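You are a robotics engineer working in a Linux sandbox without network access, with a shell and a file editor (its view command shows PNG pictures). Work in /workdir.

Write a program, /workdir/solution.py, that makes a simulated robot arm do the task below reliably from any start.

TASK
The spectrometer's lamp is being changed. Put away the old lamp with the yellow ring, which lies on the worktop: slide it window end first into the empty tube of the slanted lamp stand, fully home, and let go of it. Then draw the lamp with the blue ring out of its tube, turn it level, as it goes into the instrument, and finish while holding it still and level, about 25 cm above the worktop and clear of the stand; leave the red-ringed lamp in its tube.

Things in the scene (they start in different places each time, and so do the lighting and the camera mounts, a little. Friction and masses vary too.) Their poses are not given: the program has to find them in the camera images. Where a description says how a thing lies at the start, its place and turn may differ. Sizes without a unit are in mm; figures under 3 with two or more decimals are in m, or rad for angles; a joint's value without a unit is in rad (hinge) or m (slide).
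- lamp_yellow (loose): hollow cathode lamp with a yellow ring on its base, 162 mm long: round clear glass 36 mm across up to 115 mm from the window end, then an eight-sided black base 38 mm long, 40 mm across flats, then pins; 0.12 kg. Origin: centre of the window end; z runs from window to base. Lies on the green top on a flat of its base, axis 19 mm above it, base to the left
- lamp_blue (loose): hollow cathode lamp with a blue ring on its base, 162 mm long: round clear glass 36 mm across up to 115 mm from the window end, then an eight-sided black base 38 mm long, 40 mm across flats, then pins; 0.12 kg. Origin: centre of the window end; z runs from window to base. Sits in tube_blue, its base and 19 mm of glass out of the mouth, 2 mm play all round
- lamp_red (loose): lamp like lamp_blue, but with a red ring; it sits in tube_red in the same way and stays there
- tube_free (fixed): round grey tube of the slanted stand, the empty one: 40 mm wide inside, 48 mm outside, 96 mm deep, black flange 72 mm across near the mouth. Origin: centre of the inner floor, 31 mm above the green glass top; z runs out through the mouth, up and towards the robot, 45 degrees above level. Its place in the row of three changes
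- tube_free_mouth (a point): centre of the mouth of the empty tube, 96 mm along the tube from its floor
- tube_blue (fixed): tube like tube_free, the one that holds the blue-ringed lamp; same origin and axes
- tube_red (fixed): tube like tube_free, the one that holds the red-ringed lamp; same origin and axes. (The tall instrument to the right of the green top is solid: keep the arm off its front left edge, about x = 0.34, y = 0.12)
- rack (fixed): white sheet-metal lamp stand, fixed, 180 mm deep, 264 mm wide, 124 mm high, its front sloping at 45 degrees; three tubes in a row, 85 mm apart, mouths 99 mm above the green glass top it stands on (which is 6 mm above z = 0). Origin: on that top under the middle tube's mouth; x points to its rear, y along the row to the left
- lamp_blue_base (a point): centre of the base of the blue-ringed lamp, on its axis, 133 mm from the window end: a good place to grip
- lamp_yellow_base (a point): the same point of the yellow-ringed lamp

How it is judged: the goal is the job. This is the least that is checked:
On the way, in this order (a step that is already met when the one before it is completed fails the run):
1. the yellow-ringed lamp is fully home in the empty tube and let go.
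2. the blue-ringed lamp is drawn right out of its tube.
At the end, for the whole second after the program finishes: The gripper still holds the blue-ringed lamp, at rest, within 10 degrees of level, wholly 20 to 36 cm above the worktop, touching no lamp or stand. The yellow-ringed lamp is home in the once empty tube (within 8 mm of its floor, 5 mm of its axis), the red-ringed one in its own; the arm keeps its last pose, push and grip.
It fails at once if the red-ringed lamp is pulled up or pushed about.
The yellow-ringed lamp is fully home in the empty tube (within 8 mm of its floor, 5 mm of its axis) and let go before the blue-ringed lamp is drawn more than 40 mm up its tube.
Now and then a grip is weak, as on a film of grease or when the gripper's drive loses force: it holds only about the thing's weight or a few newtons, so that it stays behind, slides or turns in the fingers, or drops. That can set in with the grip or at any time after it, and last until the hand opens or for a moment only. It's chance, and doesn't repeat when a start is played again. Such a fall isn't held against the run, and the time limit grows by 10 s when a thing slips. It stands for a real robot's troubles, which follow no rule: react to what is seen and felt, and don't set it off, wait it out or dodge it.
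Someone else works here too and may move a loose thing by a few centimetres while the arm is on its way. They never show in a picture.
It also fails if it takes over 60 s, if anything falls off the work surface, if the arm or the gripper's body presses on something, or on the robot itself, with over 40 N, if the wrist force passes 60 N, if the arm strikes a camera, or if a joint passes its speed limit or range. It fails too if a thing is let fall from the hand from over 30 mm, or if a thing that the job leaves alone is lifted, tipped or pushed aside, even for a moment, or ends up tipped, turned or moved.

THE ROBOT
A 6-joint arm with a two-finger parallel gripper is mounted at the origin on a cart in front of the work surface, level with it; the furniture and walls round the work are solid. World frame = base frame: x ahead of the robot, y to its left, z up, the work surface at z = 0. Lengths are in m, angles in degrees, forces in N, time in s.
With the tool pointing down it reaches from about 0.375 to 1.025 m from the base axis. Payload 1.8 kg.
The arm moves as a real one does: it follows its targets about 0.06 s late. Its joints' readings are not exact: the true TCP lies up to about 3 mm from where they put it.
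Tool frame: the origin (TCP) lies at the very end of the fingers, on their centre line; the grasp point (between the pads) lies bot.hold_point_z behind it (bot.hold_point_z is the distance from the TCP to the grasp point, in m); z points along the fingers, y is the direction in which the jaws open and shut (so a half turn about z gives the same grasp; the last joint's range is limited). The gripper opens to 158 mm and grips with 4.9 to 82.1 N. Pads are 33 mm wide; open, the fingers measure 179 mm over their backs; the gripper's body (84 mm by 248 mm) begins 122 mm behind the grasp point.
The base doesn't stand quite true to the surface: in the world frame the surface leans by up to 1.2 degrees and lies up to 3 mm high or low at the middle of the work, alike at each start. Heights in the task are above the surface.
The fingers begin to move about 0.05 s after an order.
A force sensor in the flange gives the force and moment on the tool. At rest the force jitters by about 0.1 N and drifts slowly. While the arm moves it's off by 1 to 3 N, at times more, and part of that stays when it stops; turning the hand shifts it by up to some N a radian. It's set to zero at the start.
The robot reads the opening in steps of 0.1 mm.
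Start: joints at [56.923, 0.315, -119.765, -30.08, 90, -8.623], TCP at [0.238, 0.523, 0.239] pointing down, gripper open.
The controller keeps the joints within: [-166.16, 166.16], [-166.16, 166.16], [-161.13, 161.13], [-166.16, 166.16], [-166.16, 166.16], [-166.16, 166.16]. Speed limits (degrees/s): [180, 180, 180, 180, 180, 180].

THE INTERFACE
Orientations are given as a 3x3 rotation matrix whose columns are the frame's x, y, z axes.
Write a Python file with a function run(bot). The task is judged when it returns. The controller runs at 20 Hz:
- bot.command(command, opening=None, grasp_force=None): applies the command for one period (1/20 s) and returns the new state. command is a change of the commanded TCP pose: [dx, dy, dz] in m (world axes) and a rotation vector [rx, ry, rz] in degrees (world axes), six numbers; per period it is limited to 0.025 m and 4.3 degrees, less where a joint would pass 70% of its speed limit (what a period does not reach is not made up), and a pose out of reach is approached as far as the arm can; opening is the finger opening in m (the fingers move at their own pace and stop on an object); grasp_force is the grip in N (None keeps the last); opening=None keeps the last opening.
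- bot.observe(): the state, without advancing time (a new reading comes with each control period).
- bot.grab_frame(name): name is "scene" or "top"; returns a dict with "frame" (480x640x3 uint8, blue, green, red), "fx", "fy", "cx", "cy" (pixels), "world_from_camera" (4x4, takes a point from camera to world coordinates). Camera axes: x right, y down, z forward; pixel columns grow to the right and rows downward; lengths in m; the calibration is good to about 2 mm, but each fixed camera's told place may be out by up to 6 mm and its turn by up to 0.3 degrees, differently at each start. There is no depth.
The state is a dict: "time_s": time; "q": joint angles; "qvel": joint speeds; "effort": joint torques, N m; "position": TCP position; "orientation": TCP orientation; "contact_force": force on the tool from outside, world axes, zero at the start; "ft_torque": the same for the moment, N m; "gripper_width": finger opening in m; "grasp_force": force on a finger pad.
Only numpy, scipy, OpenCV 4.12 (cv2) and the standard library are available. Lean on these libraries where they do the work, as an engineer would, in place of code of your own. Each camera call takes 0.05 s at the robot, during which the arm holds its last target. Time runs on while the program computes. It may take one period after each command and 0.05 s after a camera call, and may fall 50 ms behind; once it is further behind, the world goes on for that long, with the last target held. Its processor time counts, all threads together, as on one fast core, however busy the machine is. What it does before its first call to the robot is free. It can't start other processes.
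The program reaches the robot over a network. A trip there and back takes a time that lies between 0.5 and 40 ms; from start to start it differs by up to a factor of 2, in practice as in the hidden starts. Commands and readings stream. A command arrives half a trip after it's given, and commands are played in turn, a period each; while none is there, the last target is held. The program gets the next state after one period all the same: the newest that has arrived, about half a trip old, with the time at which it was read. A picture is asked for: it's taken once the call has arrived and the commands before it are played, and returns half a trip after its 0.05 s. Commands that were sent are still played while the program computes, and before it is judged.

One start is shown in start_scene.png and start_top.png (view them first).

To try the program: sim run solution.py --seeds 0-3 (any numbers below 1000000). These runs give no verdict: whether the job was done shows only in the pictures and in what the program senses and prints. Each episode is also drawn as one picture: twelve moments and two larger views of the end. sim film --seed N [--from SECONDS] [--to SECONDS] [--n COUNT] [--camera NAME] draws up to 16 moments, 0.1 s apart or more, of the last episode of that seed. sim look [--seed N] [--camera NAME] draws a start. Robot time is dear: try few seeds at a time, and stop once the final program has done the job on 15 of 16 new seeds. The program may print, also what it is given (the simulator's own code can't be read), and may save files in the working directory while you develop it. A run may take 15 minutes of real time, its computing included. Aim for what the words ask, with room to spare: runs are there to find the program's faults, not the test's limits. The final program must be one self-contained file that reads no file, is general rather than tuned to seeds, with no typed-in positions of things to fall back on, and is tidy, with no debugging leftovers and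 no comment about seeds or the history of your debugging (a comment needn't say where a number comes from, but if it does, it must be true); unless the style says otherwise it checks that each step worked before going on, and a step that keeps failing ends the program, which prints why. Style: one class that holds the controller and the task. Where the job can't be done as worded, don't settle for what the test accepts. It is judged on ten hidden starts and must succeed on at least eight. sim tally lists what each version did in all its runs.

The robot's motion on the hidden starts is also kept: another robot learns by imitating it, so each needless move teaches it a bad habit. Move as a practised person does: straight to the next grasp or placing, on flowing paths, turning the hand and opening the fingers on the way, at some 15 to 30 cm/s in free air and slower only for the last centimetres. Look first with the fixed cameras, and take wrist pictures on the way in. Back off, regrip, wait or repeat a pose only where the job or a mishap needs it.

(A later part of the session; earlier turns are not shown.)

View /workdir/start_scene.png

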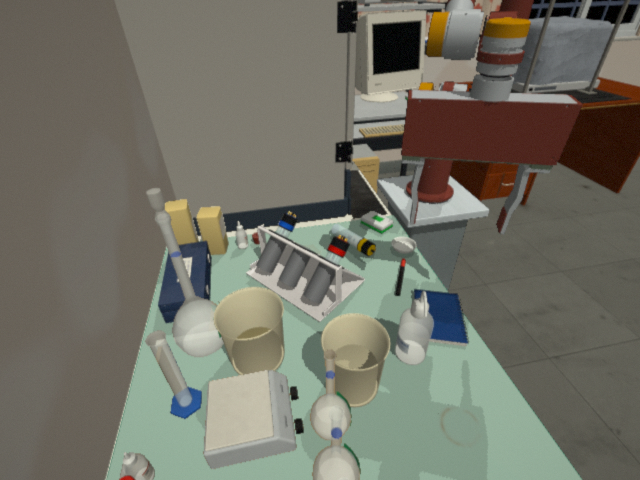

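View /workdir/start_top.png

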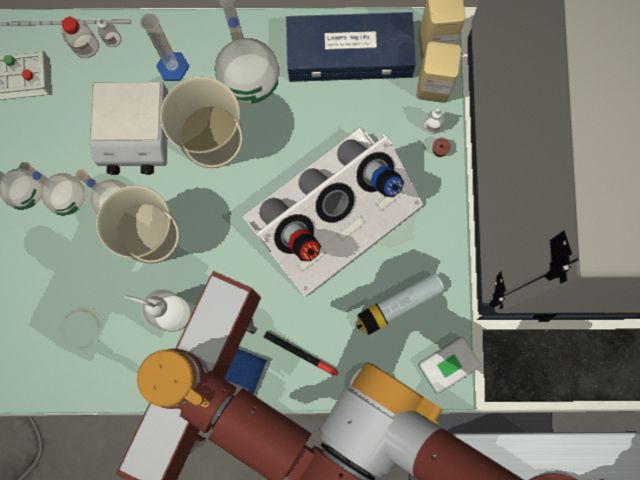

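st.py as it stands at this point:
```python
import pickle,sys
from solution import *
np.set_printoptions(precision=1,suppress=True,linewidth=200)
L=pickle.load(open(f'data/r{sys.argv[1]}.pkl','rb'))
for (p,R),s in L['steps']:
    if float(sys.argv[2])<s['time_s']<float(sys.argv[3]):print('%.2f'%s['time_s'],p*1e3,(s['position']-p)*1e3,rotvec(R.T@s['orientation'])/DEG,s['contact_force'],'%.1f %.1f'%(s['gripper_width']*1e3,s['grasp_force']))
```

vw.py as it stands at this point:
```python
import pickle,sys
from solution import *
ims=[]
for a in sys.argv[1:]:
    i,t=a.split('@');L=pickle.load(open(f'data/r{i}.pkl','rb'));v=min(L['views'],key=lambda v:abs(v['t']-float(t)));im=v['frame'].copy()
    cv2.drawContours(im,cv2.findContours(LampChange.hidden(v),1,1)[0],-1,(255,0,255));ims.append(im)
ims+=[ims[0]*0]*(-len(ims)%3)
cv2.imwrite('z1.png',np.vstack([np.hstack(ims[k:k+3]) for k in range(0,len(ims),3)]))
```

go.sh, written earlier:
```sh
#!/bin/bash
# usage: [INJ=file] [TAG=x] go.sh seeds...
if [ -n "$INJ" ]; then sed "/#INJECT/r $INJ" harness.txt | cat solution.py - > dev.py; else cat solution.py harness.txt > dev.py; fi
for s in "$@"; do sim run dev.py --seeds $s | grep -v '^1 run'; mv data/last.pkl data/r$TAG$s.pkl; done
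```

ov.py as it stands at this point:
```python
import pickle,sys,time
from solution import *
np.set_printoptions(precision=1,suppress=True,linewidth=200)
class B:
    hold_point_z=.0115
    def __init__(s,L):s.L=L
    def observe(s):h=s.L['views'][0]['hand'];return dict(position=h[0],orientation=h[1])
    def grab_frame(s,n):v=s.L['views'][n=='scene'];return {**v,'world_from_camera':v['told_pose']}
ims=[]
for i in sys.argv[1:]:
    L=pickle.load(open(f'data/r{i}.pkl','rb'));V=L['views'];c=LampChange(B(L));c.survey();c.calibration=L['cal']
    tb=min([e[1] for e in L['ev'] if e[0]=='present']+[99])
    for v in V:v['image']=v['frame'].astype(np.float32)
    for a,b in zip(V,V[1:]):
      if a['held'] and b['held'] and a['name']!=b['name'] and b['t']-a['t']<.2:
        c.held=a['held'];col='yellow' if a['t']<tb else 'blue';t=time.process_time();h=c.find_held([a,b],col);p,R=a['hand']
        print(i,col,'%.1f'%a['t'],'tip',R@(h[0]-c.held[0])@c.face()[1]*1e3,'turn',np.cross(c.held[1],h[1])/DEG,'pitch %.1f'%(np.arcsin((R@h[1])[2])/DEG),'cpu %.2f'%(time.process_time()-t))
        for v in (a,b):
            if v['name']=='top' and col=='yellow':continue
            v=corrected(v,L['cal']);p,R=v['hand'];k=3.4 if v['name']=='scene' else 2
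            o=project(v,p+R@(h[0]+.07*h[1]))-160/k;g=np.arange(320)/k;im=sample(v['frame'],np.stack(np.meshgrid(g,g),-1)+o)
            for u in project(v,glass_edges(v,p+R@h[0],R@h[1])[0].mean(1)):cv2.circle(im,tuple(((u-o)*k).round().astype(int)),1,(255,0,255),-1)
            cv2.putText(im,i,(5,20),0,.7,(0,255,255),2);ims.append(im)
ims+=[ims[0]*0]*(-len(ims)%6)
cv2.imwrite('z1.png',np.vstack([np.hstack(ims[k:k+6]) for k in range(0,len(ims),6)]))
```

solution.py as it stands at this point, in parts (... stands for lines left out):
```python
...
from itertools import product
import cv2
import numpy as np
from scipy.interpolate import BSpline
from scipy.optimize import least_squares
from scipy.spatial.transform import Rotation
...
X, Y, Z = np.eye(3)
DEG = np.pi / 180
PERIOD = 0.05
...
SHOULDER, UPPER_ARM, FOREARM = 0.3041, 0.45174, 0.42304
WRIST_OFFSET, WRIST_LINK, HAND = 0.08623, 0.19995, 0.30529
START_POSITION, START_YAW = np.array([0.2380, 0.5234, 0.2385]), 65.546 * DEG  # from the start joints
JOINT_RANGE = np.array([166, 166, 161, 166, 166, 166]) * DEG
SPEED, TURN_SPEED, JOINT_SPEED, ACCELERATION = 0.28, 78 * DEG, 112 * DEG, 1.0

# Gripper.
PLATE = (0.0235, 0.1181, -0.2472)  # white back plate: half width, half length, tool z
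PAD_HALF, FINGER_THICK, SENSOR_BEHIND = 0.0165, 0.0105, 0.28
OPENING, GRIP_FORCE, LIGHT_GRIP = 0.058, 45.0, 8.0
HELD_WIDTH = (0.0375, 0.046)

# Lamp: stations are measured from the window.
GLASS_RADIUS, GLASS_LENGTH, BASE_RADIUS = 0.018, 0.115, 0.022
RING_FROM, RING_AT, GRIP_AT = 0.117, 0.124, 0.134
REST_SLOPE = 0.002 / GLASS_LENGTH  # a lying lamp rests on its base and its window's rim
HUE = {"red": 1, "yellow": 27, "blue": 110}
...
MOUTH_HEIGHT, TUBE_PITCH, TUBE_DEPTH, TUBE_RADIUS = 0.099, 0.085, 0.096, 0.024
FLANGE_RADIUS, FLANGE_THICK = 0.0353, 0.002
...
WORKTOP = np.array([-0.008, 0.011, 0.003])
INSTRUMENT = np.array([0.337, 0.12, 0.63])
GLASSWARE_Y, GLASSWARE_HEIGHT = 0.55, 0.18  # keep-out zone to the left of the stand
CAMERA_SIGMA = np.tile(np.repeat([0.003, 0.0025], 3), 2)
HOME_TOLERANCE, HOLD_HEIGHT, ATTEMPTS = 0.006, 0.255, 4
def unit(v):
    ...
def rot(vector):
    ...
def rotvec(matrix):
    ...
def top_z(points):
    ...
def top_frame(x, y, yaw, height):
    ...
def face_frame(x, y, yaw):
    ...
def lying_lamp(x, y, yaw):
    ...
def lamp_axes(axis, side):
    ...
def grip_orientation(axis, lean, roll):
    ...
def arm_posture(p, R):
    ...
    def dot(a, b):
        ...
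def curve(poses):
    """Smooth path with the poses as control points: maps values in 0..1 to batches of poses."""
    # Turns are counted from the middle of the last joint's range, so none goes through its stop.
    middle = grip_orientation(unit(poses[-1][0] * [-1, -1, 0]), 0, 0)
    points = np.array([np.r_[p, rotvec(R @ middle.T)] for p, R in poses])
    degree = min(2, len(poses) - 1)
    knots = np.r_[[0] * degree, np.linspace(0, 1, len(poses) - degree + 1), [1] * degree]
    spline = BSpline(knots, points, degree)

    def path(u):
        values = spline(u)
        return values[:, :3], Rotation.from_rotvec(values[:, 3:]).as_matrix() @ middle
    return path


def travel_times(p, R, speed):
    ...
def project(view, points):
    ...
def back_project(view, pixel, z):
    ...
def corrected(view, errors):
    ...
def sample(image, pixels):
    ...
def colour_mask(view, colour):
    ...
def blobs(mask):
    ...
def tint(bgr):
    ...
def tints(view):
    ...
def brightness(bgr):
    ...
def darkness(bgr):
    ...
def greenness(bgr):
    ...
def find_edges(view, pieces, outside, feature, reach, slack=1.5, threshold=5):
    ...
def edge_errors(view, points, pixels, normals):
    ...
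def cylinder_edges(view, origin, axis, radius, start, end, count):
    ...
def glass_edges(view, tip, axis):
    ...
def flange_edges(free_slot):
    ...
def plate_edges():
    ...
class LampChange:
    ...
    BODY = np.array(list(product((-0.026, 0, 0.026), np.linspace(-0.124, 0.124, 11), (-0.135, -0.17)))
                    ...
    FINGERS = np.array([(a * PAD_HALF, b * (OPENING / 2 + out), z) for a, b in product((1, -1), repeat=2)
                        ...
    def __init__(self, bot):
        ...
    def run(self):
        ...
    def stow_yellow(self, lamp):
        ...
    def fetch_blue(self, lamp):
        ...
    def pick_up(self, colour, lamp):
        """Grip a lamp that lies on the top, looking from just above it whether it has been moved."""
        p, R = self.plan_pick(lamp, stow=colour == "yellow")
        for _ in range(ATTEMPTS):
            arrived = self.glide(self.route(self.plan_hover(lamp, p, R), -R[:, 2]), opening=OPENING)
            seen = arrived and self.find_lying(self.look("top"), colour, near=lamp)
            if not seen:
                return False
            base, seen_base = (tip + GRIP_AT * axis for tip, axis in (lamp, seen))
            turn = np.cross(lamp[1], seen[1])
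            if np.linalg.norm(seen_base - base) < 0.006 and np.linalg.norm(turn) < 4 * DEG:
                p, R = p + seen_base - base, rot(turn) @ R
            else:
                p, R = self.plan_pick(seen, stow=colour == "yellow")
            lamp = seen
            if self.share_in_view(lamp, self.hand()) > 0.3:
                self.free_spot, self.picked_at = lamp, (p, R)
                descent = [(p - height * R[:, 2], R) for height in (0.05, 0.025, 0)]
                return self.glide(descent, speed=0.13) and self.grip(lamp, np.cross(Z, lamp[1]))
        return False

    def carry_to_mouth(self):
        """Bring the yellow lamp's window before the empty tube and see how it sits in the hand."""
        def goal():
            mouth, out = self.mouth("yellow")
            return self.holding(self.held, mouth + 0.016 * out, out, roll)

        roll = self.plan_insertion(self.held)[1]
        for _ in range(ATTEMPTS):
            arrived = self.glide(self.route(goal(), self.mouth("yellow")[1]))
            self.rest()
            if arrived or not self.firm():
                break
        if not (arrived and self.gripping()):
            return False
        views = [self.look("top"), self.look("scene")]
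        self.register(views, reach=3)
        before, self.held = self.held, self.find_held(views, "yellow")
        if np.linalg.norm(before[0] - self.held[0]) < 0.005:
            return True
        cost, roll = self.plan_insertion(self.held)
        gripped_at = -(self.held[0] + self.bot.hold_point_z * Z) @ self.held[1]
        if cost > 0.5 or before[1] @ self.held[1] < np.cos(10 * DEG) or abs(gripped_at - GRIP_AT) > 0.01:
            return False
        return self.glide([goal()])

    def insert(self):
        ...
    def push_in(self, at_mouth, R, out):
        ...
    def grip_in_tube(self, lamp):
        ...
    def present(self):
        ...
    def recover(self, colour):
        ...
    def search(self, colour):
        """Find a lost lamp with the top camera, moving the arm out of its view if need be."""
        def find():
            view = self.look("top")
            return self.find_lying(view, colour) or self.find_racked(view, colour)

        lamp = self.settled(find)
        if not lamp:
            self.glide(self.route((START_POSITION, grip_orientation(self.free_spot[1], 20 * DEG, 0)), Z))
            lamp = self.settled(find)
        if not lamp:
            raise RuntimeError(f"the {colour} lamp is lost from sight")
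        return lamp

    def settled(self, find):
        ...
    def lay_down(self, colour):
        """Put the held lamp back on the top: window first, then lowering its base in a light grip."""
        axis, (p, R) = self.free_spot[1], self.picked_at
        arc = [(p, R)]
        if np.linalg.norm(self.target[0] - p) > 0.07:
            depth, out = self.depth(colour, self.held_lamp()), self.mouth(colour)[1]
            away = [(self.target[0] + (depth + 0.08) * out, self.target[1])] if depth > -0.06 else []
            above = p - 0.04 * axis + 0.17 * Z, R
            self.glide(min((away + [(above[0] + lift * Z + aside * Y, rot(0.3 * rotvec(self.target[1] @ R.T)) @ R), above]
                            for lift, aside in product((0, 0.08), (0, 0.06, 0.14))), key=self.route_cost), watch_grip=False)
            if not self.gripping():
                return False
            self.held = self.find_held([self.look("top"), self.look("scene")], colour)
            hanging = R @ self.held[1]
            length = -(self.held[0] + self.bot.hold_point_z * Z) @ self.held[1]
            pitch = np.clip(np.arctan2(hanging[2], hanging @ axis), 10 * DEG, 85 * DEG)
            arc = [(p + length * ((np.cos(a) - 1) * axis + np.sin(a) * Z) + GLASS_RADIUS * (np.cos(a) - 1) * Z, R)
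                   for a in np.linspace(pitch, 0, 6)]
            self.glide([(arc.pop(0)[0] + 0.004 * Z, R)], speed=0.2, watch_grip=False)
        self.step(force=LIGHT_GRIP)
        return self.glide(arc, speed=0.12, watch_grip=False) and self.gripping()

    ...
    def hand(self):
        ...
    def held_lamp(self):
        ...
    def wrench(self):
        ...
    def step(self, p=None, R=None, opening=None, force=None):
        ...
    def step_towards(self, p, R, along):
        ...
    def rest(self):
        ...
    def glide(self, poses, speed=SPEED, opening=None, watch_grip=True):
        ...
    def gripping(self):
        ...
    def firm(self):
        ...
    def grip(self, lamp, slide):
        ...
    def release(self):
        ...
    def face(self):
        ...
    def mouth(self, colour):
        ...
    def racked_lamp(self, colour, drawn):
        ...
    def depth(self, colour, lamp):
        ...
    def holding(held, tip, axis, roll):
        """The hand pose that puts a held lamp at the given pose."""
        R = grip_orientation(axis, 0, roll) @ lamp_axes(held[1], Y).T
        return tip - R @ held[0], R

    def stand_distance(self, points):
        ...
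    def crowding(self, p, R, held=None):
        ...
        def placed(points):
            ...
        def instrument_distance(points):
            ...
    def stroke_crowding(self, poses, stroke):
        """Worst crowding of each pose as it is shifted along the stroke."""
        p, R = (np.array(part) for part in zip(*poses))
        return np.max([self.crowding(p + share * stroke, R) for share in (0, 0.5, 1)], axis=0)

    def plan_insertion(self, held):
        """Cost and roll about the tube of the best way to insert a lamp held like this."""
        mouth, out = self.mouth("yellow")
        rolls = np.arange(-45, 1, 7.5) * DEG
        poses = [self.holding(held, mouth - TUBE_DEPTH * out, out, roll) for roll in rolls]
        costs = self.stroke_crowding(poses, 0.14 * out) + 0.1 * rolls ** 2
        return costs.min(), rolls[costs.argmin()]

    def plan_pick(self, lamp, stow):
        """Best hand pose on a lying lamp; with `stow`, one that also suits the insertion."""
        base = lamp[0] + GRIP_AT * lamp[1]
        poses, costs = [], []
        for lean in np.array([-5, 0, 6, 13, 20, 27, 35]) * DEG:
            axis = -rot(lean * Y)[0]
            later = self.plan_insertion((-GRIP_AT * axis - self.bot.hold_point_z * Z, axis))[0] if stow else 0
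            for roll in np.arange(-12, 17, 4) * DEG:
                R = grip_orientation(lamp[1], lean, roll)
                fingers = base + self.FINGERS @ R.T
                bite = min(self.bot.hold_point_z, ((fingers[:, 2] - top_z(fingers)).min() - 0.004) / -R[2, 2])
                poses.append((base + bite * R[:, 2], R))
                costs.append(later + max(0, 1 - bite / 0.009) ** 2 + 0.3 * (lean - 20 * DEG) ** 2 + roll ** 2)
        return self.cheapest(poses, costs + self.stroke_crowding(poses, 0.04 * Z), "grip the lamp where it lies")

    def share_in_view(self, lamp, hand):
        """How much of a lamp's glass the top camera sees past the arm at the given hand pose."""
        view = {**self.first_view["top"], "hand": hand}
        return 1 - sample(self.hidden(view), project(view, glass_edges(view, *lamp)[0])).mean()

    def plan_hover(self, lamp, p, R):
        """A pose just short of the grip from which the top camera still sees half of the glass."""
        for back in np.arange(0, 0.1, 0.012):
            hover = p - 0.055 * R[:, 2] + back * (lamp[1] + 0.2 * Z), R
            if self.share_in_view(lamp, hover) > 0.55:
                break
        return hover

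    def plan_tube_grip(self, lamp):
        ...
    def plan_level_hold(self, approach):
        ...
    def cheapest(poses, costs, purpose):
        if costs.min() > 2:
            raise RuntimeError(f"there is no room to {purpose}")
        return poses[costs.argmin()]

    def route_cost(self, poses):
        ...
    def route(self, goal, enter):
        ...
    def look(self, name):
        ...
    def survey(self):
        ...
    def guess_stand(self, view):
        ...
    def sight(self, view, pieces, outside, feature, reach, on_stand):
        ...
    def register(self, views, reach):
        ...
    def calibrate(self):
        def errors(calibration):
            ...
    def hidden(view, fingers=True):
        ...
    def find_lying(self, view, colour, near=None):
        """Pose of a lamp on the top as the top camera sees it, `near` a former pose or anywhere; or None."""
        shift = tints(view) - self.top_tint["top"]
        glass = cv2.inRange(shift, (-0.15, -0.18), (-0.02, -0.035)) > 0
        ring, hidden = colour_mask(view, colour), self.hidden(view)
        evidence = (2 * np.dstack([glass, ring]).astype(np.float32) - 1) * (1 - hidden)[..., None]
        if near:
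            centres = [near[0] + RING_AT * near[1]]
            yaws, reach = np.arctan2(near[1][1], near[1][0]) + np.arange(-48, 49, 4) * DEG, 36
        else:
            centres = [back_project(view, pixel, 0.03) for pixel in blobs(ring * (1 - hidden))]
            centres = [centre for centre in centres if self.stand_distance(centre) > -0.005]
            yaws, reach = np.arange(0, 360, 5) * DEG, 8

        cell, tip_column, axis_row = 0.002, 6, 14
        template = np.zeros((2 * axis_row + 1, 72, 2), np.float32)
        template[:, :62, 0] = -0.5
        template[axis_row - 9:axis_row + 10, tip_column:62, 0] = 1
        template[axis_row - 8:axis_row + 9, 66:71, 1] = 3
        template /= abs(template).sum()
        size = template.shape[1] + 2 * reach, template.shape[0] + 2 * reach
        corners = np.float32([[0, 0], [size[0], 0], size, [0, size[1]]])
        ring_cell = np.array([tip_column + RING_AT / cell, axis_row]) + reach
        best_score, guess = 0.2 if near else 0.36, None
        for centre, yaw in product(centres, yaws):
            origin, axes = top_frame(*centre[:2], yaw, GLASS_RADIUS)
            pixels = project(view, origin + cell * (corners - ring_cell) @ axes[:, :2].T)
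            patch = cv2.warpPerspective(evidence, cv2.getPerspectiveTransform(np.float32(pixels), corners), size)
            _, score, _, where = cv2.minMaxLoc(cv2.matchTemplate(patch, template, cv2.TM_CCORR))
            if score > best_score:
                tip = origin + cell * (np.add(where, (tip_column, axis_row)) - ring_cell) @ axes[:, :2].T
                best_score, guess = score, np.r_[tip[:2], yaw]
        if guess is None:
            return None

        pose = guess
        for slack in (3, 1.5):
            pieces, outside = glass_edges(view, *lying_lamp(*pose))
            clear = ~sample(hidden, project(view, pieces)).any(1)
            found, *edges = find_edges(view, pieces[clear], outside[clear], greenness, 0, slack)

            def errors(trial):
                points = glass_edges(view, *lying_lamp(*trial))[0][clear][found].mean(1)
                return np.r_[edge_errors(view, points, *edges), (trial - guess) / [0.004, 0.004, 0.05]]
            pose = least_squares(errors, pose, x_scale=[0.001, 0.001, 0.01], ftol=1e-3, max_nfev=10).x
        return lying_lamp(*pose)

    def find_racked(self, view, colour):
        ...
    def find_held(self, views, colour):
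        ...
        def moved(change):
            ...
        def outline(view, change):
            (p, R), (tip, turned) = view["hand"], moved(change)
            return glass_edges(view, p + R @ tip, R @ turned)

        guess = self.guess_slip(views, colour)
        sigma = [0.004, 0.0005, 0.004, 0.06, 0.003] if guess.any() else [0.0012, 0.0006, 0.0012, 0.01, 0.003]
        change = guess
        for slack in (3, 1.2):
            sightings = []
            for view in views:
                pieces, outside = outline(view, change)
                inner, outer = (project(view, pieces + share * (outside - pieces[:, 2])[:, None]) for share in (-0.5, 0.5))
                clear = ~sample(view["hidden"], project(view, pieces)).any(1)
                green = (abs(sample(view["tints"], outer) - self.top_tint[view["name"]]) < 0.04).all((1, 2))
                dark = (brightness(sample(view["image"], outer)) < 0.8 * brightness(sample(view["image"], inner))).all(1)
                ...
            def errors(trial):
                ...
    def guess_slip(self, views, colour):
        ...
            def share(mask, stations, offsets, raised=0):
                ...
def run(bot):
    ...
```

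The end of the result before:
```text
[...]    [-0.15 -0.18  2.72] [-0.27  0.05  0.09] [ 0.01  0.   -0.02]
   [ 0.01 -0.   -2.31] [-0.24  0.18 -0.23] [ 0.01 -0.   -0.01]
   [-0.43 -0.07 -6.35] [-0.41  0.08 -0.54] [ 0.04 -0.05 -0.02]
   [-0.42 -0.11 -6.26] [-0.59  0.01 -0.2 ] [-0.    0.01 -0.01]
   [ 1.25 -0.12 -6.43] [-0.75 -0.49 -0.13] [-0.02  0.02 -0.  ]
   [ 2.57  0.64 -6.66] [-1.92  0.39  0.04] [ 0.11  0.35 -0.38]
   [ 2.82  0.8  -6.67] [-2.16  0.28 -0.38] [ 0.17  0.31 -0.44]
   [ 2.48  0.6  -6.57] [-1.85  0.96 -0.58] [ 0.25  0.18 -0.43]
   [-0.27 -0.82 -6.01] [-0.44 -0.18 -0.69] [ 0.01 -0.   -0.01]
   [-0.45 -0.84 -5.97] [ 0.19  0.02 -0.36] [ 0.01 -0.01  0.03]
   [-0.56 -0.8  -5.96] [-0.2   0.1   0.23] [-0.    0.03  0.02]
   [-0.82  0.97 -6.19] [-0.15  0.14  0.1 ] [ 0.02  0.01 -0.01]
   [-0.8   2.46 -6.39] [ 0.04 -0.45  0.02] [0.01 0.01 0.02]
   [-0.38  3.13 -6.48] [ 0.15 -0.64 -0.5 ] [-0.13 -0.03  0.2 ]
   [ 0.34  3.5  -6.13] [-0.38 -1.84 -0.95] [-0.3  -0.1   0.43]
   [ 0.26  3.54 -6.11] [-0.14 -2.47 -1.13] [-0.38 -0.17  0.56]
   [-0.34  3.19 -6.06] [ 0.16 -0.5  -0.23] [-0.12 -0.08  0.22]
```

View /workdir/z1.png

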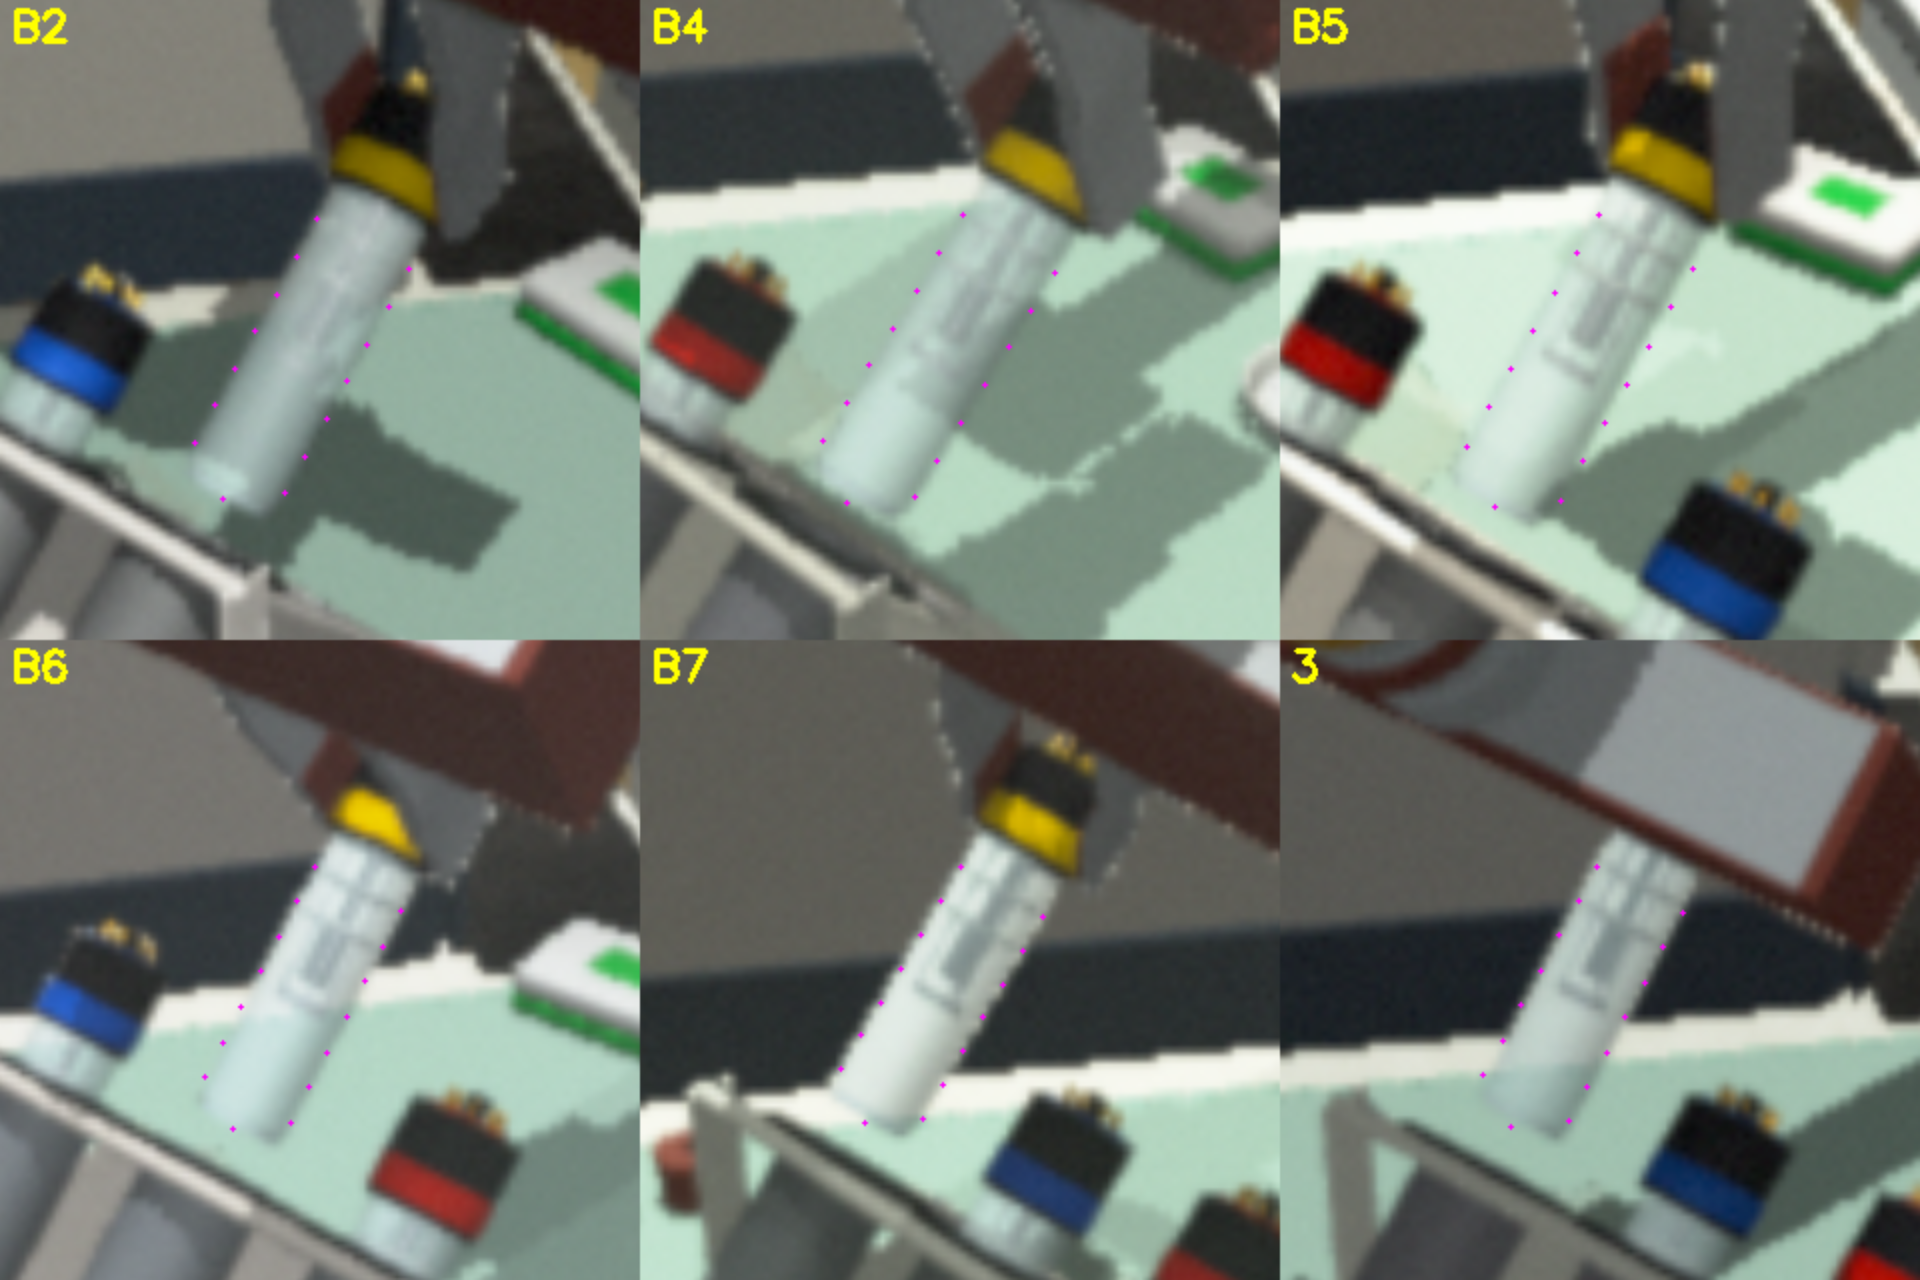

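```bash
cd /workdir; python3 - <<'E'
exec(open('p.py').read())
rep('''        return self.glide(arc, speed=0.12, watch_grip=False) and self.gripping()''','''        self.glide(arc, speed=0.12, watch_grip=False)
        return self.gripping() and np.linalg.norm(self.target[0] - p) < 0.025''')
rep("0.058, 45.0, 8.0","0.058, 45.0, 6.0")
rep('''                dark = (bri''','''                green &= sample(view["image"], outer).max((1, 2)) < 245
                dark = (bri''')
save()
E
python3 ov.py B5; python3 -c "
import pickle;L=pickle.load(open('data/rB5.pkl','rb'));print(L['views'][-1]['frame'][225:260:5,290:340:8].max(-1))"
mk(){ cat > inj$1.txt <<E
    class P:
        hold_point_z=bot.hold_point_z;n=0;grab_frame=staticmethod(bot.grab_frame)
        def fake(s,st):return {**st,'grasp_force':45.} if 0<s.n<$3+5 else st
        def observe(s):return s.fake(bot.observe())
        def command(s,d,opening=None,grasp_force=None):
            z=c.state['position'][2];blue='yellow' in c.racked
            if s.n or (c.held and $2):s.n+=1
            if s.n==1:print('inject at',c.state['time_s'])
            if 0<s.n<=$3:opening,grasp_force=$4,4.9
            if s.n==$3+1 and c.held:opening,grasp_force=0,45.
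            return s.fake(bot.command(d,opening=opening,grasp_force=grasp_force))
    c.bot=P()
E
}; declare -f mk > mk.sh
mk C "not blue and z>.17" 8 .0401; mk D "blue and z>.235" 8 .0401
INJ=injC.txt TAG=C ./go.sh 8;  INJ=injD.txt TAG=D ./go.sh 6
```

```text
B5 yellow 6.3 tip [-3.5  0.8  0.5] turn [ 0.  -0.6 -0.1] pitch 45.6 cpu 0.04
[[251 251 251 251 250 233 239]
 [233 239 238 183 239 238 238]
 [239 237  89  26 231 238 239]
 [238 237 147  25  96 238 226]
 [239 239 111 139 231 238 233]
 [246 148 179  70 223 240 235]
 [238 249 136 221 221 218 231]]
seed 8: ran (20.26 s, 0.7 s of it while the program computed)
  peaks (forces smoothed over 0.04 s; joint_speed as a share of its limit): {'wrist_N': 3.38, 'joint_speed': 0.59}; upsets: ['lamp_yellow was moved 16 mm at 1.9 s']
  printed:
     0.13- 0.13 find_lying (array([0.4181, 0.199 , 0.0198]), array([-0.7305,  0.6823,  0.0307])) w=157.9
     2.48- 2.48 find_lying (array([0.4272, 0.2116, 0.0199]), array([-0.7285,  0.6844,  0.0307])) w=58.0
     0.13- 3.87 pick_up True w=39.8
    inject at 4.8167
     3.87- 5.97 carry_to_mouth False w=0.5
    The yellow lamp has slipped or was missed; taking it again.
     6.39- 6.39 find_lying None w=57.6
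     6.39- 6.39 find_racked None w=57.6
     6.62- 6.62 find_lying None w=58.0
     6.62- 6.62 find_racked None w=58.0
     8.50- 8.50 find_lying (array([0.2794, 0.245 , 0.0215]), array([0.9378, 0.3469, 0.0137])) w=58.0
     8.80- 8.80 find_lying (array([0.2794, 0.245 , 0.0215]), array([0.9373, 0.3484, 0.0137])) w=58.0
     5.97- 8.80 recover (array([0.2794, 0.245 , 0.0215]), array([0.9373, 0.3484, 0.0137])) w=58.0
    12.99-12.99 find_lying (array([0.1982, 0.3196, 0.0229]), array([0.9937, 0.1118, 0.0107])) w=58.0
     8.80-15.83 pick_up False w=0.5
    The yellow lamp has slipped or was missed; taking it again.
    16.27-16.27 find_lying None w=57.6
    16.27-16.27 find_racked None w=57.6
    16.49-16.49 find_lying None w=58.0
    16.49-16.49 find_racked None w=58.0
    18.57-18.57 find_lying None w=58.0
    18.57-18.57 find_racked None w=58.0
    18.86-18.86 find_lying None w=58.0
    18.86-18.86 find_racked None w=58.0
    STOPPED the yellow lamp is lost from sight
    {'blue': -1, 'red': 1, 'yellow': 0}
seed 8 drawn, picture: /workdir/pics/film_37_8.png
seed 6: ran (14.89 s, 0.33 s of it while the program computed)
  peaks (forces smoothed over 0.04 s; joint_speed as a share of its limit): {'wrist_N': 7.68, 'joint_speed': 0.58}
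  printed:
     0.14- 0.14 find_lying (array([0.3811, 0.2126, 0.0203]), array([-0.4505,  0.8922,  0.0308])) w=157.9
     2.73- 2.73 find_lying (array([0.3813, 0.2127, 0.0203]), array([-0.4546,  0.8901,  0.0308])) w=58.0
     0.14- 4.04 pick_up True w=40.9
     6.80- 6.80 find_held (array([0.1323, 0.0008, 0.0029]), array([-0.9949, -0.0011, -0.101 ])) w=40.9
     4.04- 6.80 carry_to_mouth True w=40.9
     6.80- 9.17 push_in (np.float64(0.09437906797997632), array([0.0085, 0.0011, 0.0075])) w=40.9
     6.80- 9.17 insert True w=40.9
     9.45- 9.45 find_racked None w=57.6
     9.45-11.40 grip_in_tube True w=41.6
    inject at 12.8
    13.51-13.51 find_held (array([0.1226, 0.0005, 0.0395]), array([-0.9228, -0.0004, -0.3852])) w=41.6
    11.40-13.56 present True w=41.6
    {'blue': -1, 'red': 1, 'yellow': 0}
seed 6 drawn, picture: /workdir/pics/film_38_6.png
```

```bash
cd /workdir; sim film --seed 8 --from 4.6 --to 16.6 --n 16 --camera top; python3 st.py C8 4.7 5.9;  python3 vw.py C8@8.5 C8@12.99 C8@18.6; ls -t pics | head -1 | xargs -I{} cp pics/{} z2.png
```

View /workdir/z2.png

View /workdir/z1.png

```text
picture: /workdir/pics/part_0_8.png
4.72 [339.7 300.7 169.9] [ -7.7  -1.5 -14.9] [0.3 1.8 5.1] [-2.9 11.9 -2.1] 39.8 44.8
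4.77 [343.  300.  176.6] [ -7.5  -1.4 -12.9] [0.3 1.9 5.2] [-2.5 11.9 -1.8] 39.8 44.8
4.82 [346.5 299.3 182.6] [ -8.1  -1.8 -12.4] [0.3 1.8 5.1] [-2.6 12.  -2.4] 39.8 44.8
4.87 [350.  298.6 187.8] [ -8.6  -2.3 -12.1] [0.2 1.7 5.1] [-3.1 10.9 -1. ] 40.0 45.0
4.92 [353.6 297.9 192.5] [ -9.1  -2.6 -11.5] [0.2 1.6 5.2] [-3.5 11.6 -3.2] 40.0 45.0
4.97 [357.3 297.3 196.6] [-9.  -2.8 -9.6] [0.2 1.8 5.2] [-4.8  8.5 -1.4] 40.0 45.0
5.02 [361.  296.7 200.3] [-8.4 -1.9 -7.9] [0.3 1.9 5.2] [-3.5  9.2 -0.8] 40.0 45.0
5.07 [364.8 296.1 203.6] [-8.  -2.2 -7. ] [0.3 2.  5.2] [-3.7  8.8 -1.1] 40.1 45.0
5.12 [368.6 295.6 206.6] [-8.1 -2.2 -6.6] [0.3 1.9 5.2] [-3.4  9.1 -0.5] 40.1 45.0
5.17 [372.5 295.  209.4] [-8.4 -2.2 -6.5] [0.3 1.9 5.2] [-3.7  8.  -0.3] 40.1 45.0
5.22 [376.5 294.5 212.1] [-8.5 -2.5 -6.5] [0.3 1.9 5.2] [-2.9  7.   0.2] 40.1 45.0
5.27 [380.5 294.1 214.7] [-8.6 -2.5 -6.5] [0.3 1.9 5.2] [-3.4  7.2  0.4] 40.1 45.0
5.32 [384.6 293.8 217.2] [-9.  -1.9 -6.4] [0.4 1.8 5.2] [-3.6  6.4  1.4] 37.9 45.0
5.37 [388.8 293.6 219.5] [-9.3 -1.8 -6.2] [0.5 1.8 5.2] [-3.4  6.   0.8] 28.0 45.0
5.42 [392.1 293.5 221.1] [-8.3 -2.  -5.5] [0.4 1.5 4.3] [-2.7  5.   1.3] 14.8 45.0
5.47 [394.3 293.5 222.1] [-6.  -1.8 -4.5] [0.3 1.1 3.1] [-0.8  6.3  1.5] 5.2 0.0
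5.52 [395.5 293.5 222.5] [-3.8 -1.8 -3.7] [0.1 0.7 1.8] [-0.5  5.1  1.8] 1.8 0.0
5.57 [395.5 293.5 222.5] [-2.2 -1.5 -3.3] [-0.   0.2  0.5] [-0.9  6.4  2. ] 0.6 0.0
5.62 [395.5 293.5 222.5] [-2.  -1.6 -3.4] [-0.  -0.1  0.1] [-1.1  5.8  1.5] 0.5 0.0
5.67 [395.5 293.5 222.5] [-2.8 -2.  -3.4] [-0.  -0.2  0. ] [-2.7  4.   1.5] 0.5 0.0
5.72 [395.5 293.5 222.5] [-3.  -1.6 -3.2] [-0.  -0.2 -0. ] [-2.4  5.6  1.6] 0.5 0.0
5.77 [395.5 293.5 222.5] [-2.3 -1.8 -2.7] [-0.  -0.2 -0. ] [-1.8  4.5  1.3] 0.5 0.0
5.82 [395.5 293.5 222.5] [-1.7 -1.3 -1.8] [-0.  -0.1  0. ] [-1.6  4.8  1.8] 0.5 0.0
5.87 [395.5 293.5 222.5] [-1.2 -0.6 -1. ] [-0. -0. -0.] [-2.3  5.4  2.4] 0.5 0.0
```

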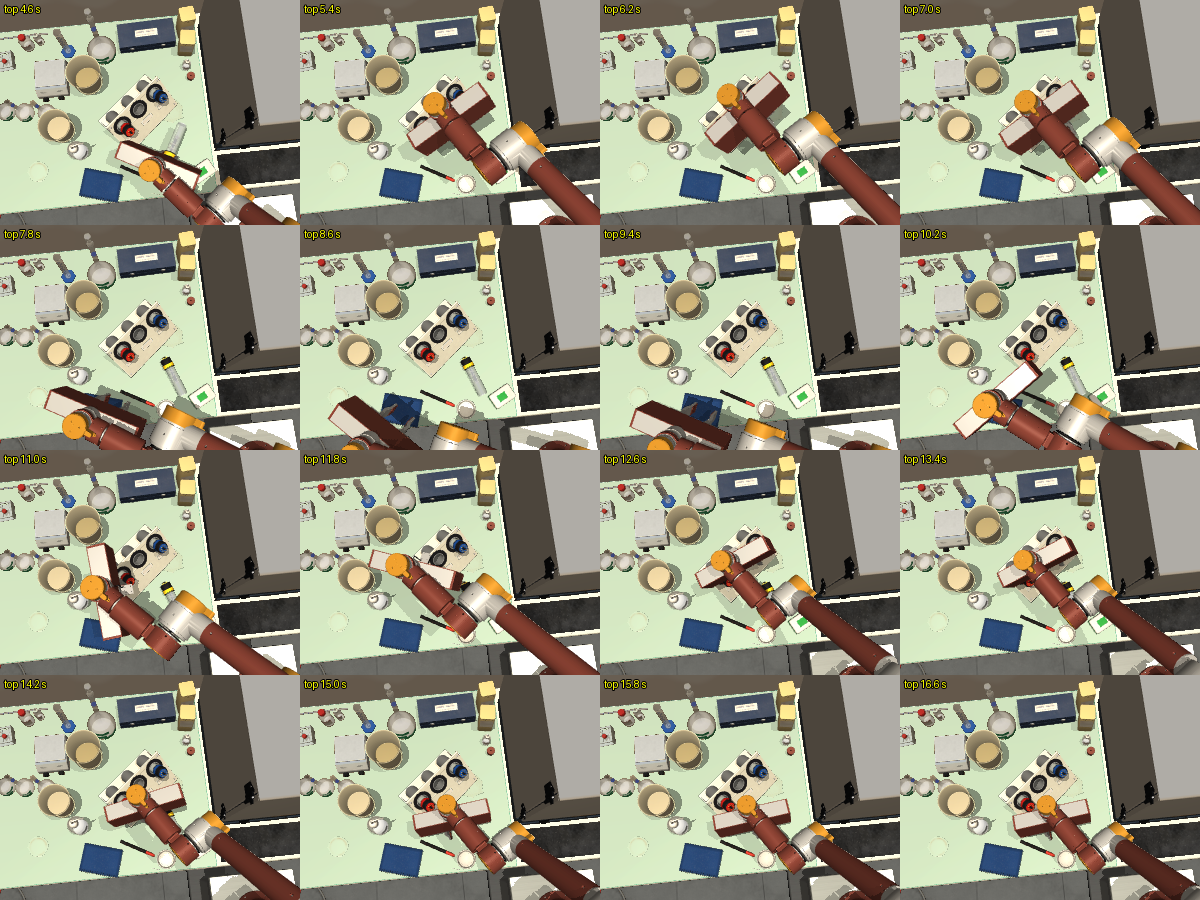

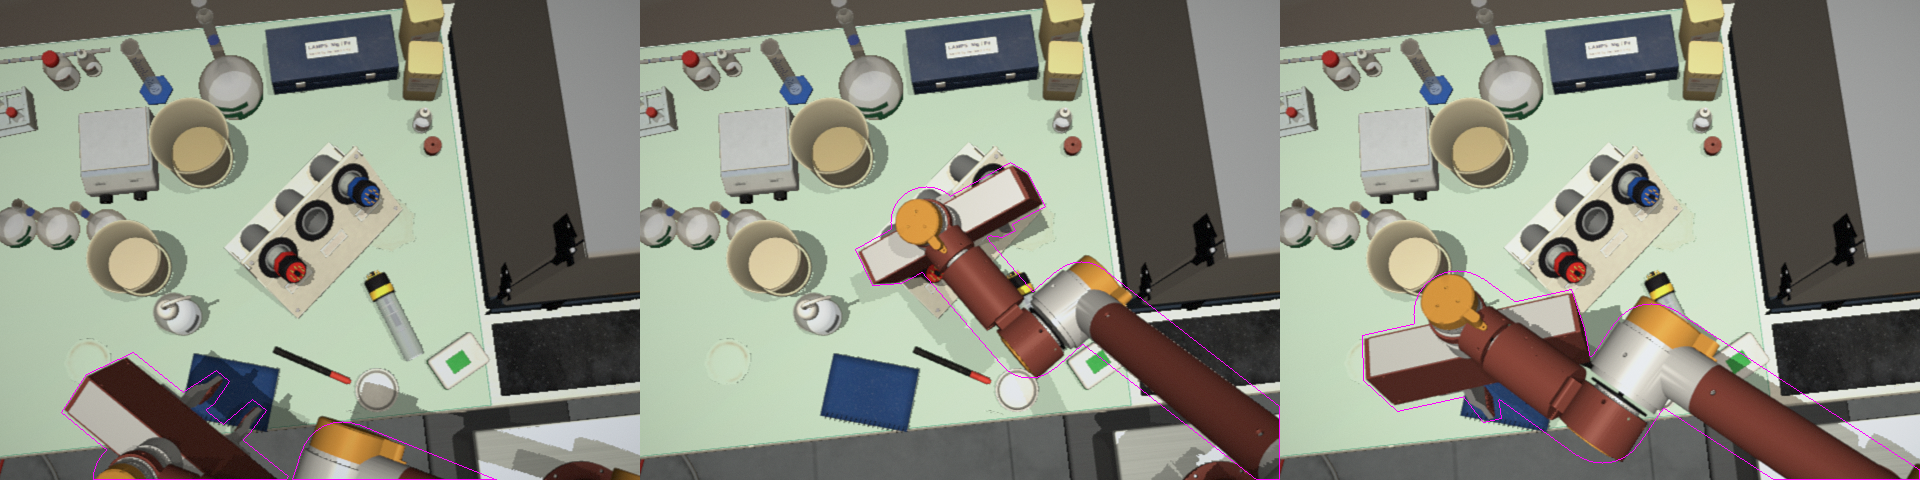

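```bash
cd /workdir; python3 - <<'E'
exec(open('p.py').read())
rep('''    points = np.array([np.r_[p, rotvec(R @ middle.T)] for p, R in poses])
''','''    p, R = map(np.array, zip(*poses))
    turns = rotvec(R @ middle.T)
    long_way = (turns[:, 2] * arm_posture(p, R)[0][:, 5] > 0) & (np.linalg.norm(turns, axis=1) > 2.4)
    turns[long_way] -= 2 * np.pi * unit(turns[long_way])
''')
rep("BSpline(knots, points, degree)","BSpline(knots, np.hstack([p, turns]), degree)")
rep("p, R = (np.array(part) for part in zip(*poses))","p, R = map(np.array, zip(*poses))")
rep("lamp_axes(held[1], Y).T","lamp_axes(held[1], -np.sign(held[1][0]) * Y).T")
rep("rolls = np.arange(-45, 1, 7.5) * DEG","rolls = np.arange(-60, 46, 7.5) * DEG")
between('''        """Best hand pose on a lying lamp''',"    def share_in_view",'''        """Best hand pose on a lying lamp; with `stow`, one that also suits the insertion.

        The grip with the hand half turned is tried only if the usual one is cramped.
        """
        base = lamp[0] + GRIP_AT * lamp[1]
        poses, costs = [], []
        for spin in (np.eye(3), rot(np.pi * Z)):
            for lean in np.array([-20, -12, -5, 0, 6, 13, 20, 27, 35]) * DEG:
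                axis = -rot(lean * Y)[0] @ spin
                later = self.plan_insertion((-GRIP_AT * axis - self.bot.hold_point_z * Z, axis))[0] if stow else 0
                for roll in np.arange(-12, 17, 4) * DEG:
                    R = grip_orientation(lamp[1], lean, roll) @ spin
                    fingers = base + self.FINGERS @ R.T
                    bite = min(self.bot.hold_point_z, ((fingers[:, 2] - top_z(fingers)).min() - 0.004) / -R[2, 2])
                    poses.append((base + bite * R[:, 2], R))
                    costs.append(later + max(0, 1 - bite / 0.009) ** 2 + 0.3 * (lean - 20 * DEG) ** 2 + roll ** 2)
            totals = costs + self.stroke_crowding(poses, 0.04 * Z)
            if totals.min() < 0.7:
                break
        return self.cheapest(poses, totals, "grip the lamp where it lies")

''')
rep('''sees half of the glass."""''','''sees half of the glass, or None."""''')
rep('''                break
        return hover
''','''                return hover
        return None
''')
between('''        p, R = self.plan_pick(lamp, stow=colour == "yellow")
        for _ in''',"    def carry_to_mouth",'''        p, R = self.plan_pick(lamp, stow=colour == "yellow")
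        for _ in range(ATTEMPTS):
            hover = self.plan_hover(lamp, p, R)
            if not self.glide(self.route(hover or (p - 0.055 * R[:, 2], R), -R[:, 2]), opening=OPENING):
                return False
            seen = self.find_lying(self.look("top"), colour, near=lamp) if hover else lamp
            if not seen:
                return False
            shift, turn = seen[0] - lamp[0] + GRIP_AT * (seen[1] - lamp[1]), np.cross(lamp[1], seen[1])
            lamp = seen
            if np.linalg.norm(shift) < 0.006 and np.linalg.norm(turn) < 4 * DEG:
                p, R = p + shift, rot(turn) @ R
            else:
                p, R = self.plan_pick(lamp, stow=colour == "yellow")
            if not hover or self.share_in_view(lamp, hover) > 0.3:
                self.free_spot, self.picked_at = lamp, (p, R)
                descent = [(p - height * R[:, 2], R) for height in (0.05, 0.025, 0)]
                return self.glide(descent, speed=0.13) and self.grip(lamp, np.cross(Z, lamp[1]))
        return False

''')
rep("self.route((START_POSITION, grip_orientation(self.free_spot[1], 20 * DEG, 0)), Z)","self.route((rot(8 * DEG * Z) @ START_POSITION, grip_orientation(-X, 0, 0)), Z)")
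rep("np.arange(-48, 49, 4) * DEG, 36","np.arange(-48, 49, 4) * DEG, 30")
rep('''            if score > best_score:
''','''            if near:
                score -= 0.08 * np.linalg.norm(np.subtract(where, reach)) / reach + 0.15 * abs(yaw - np.median(yaws))
            if score > best_score:
''')
rep("0.2 if near else","0.16 if near else")
rep("if costs.min() > 2:","if costs.min() > 1.5:")
save()
E
cat > off2.py <<'E'
exec(open('off.py').read().split('for i,sl')[0])
for i in (8,7,4):
  for h in (200,215,180,150,100,30,240):
    c=LampChange(B(i));c.survey();o,A=top_frame(*c.calibration[12:],0);ax=-rot(h*DEG*Z)[:,0];mid=o-A[:,0]*(.15+.055*abs(ax@A[:,0]));l=lying_lamp(*(mid-.08*ax)[:2],h*DEG+np.pi)
    c.target=(rot(8 * DEG * Z) @ START_POSITION, grip_orientation(-X, 0, 0))
    try:p,R=c.plan_pick(l,True)
    except RuntimeError as e:print(i,h,e);continue
    hv=c.plan_hover(l,p,R);o=[i,h,'flip' if (l[1]@R)[0]>0 else '',ang(l[1],R),bool(hv),info(c,c.route(hv or (p-.055*R[:,2],R),-R[:,2])),info(c,[(p-k*R[:,2],R) for k in(.05,.025,0)])]
    c.held=(l[0]-p)@R,l[1]@R;m,out=c.mouth('yellow');cost,roll=c.plan_insertion(c.held)
    o+=[round(roll/DEG),info(c,c.route(c.holding(c.held,m+.018*out,out,roll),out))]
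    g=c.holding(c.held,m-.096*out,out,roll);c.held=None;o+=[info(c,[g])];c.racked.add('yellow')
    l=c.racked_lamp('blue',0);p,R=c.plan_tube_grip(l);o+=[ang(out,R),info(c,c.route((p,R),-R[:,2]))];print(*o)
E
OMP_NUM_THREADS=1 python3 off2.py
sed 's/^            change = least_squares(errors, change.*/&\n            print([(v["name"],w,((project(v,outline(v,change)[0][w].mean(1))-e[0])*e[1]).sum(1)) for v,w,e in sightings])/' solution.py > sdbg.py; sed 's/from solution/from sdbg/' ov.py > ovd.py; python3 ovd.py B5 B4
```

```text
8 200  [ 0. 16.] False [2.7s 0.56]{6:26@99} [0.4s 1.07]{6:-3@99} 0 [2.5s 1.07]{6:-3@0} [0.6s 0.00] [ 23. -30.] [1.2s 0.02]
8 215  [-5. -8.] True [2.1s 1.45]{2:0@99}{6:33@99} [0.4s 1.45]{2:0@0}{6:13@99} 0 [5.0s 4.40]{0:-10@22}{1:-27@20}{2:8@2}{6:13@0}{7:4@24} [0.6s 0.00] [ 23. -30.] [1.3s 0.02]
8 180  [-20.   4.] False [2.6s 0.00] [0.4s 0.01] 0 [2.4s 0.01] [0.6s 0.00] [ 23. -30.] [1.5s 0.02]
8 150  [-12.   0.] True [2.2s 0.21]{2:18@99} [0.6s 0.21]{2:18@0} 0 [2.1s 0.04] [0.6s 0.00] [ 23. -30.] [1.3s 0.02]
8 100  [ 0. -0.] True [1.8s 0.00] [0.4s 0.00] 0 [1.9s 0.15]{1:21@27} [0.6s 0.00] [ 23. -30.] [1.2s 0.02]
8 30  [-12.  -8.] True [1.7s 0.50]{2:8@99} [0.8s 0.50]{2:8@0} 0 [1.5s 0.12]{2:19@0} [0.6s 0.00] [ 23. -30.] [1.3s 0.02]
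8 240  [13.  4.] False [1.8s 0.00] [0.4s 0.01] -7 [2.7s 0.01] [0.6s 0.00] [ 23. -30.] [1.1s 0.02]
7 200 there is no room to grip the lamp where it lies
7 215 flip [27.  4.] True [1.7s 0.23]{0:18@99} [0.4s 0.75]{0:15@99}{4:6@86} -30 [2.9s 0.72]{0:15@0}{1:22@73}{4:7@2}{7:7@61} [0.6s 0.15]{1:23@0} [ 61. -46.] [3.1s 0.75]{5:0@50}{6:66@25}
7 180  [-5. -0.] True [2.5s 0.39]{2:11@99} [0.4s 0.42]{2:11@99} -22 [2.6s 0.42]{2:11@0} [0.6s 0.08] [ 61. -46.] [1.8s 0.05]
7 150  [-20.  -4.] True [2.2s 1.15]{2:-2@99} [0.7s 1.15]{2:-2@0} -15 [2.4s 0.62]{0:7@83}{2:15@0} [0.6s 0.80]{0:8@3}{4:4@99} [ 61. -46.] [2.1s 0.80]{0:20@0}{4:4@0}
7 100  [-5.  0.] True [1.8s 0.00] [0.4s 0.00] -22 [1.9s 0.09] [0.6s 0.08] [ 61. -46.] [1.8s 0.05]
7 30  [ -5. -12.] True [1.6s 0.06] [0.5s 0.22]{2:15@99} -22 [1.6s 0.22]{2:15@0} [0.6s 0.06] [ 61. -46.] [1.8s 0.04]
7 240  [13.  4.] False [1.8s 0.00] [0.4s 0.00] -30 [2.7s 0.00] [0.6s 0.00] [ 61. -46.] [1.5s 0.00]
4 200  [ 6. 16.] False [2.7s 0.37]{6:40@99} [0.4s 0.70]{6:17@99} 0 [2.6s 0.70]{6:17@0} [0.6s 0.00] [ 23. -30.] [1.4s 0.02]
4 215 there is no room to grip the lamp where it lies
4 180  [ 0. 16.] False [2.5s 0.01] [0.4s 0.11] 7 [2.4s 0.11] [0.6s 0.00] [ 23. -30.] [1.4s 0.02]
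4 150  [-12.  -8.] True [2.2s 0.06] [0.4s 0.06] 15 [2.5s 0.21]{0:18@96} [0.6s 0.24]{0:19@14}{4:12@99} [ 23. -30.] [1.5s 0.24]{4:12@0}
4 100  [13. -4.] True [1.9s 0.20]{2:16@99} [0.4s 0.20]{2:16@0} 0 [2.0s 0.47]{1:11@33} [0.6s 0.00] [ 23. -30.] [1.4s 0.02]
4 30  [ 0. -8.] True [1.6s 0.00] [0.4s 0.01] 7 [1.5s 0.01] [0.6s 0.00] [ 23. -30.] [1.4s 0.02]
4 240  [6. 4.] False [1.8s 0.00] [0.4s 0.00] 0 [2.7s 0.00] [0.6s 0.00] [ 23. -30.] [1.4s 0.02]
[('scene', array([ 1,  2,  3,  4, 12, 13, 14]), array([0.4, 0.4, 0.3, 0.4, 3.3, 1.8, 0.1])), ('scene', array([7, 8]), array([ 2.6, -1.4]))]
[('scene', array([ 1,  2,  3,  4, 14]), array([0.3, 0.4, 0.2, 0.3, 0.1])), ('scene', array([], dtype=int64), array([], dtype=float64))]
B5 yellow 6.3 tip [-3.5  0.8  0.5] turn [ 0.  -0.6 -0.1] pitch 45.6 cpu 0.06
[('scene', array([ 1,  2,  3,  4,  5,  7,  8,  9, 10, 11, 12, 13]), array([ 0.5,  0.1,  0.2,  0.1,  0.1,  0.1, -0. ,  0.2,  0.2,  0.1,  0.4,  0.7])), ('scene', array([14]), array([-0.1]))]
[('scene', array([ 1,  2,  3,  4,  5,  7,  8,  9, 10, 11, 12, 13]), array([ 0.5,  0.1,  0.2,  0.1,  0.1,  0.2, -0.1,  0.2,  0.2,  0.1,  0.4,  0.7])), ('scene', array([14]), array([-0.1]))]
B4 yellow 10.4 tip [ 0.7 -0.3 -0.4] turn [-0.   0.1  0. ] pitch 45.0 cpu 0.05
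```

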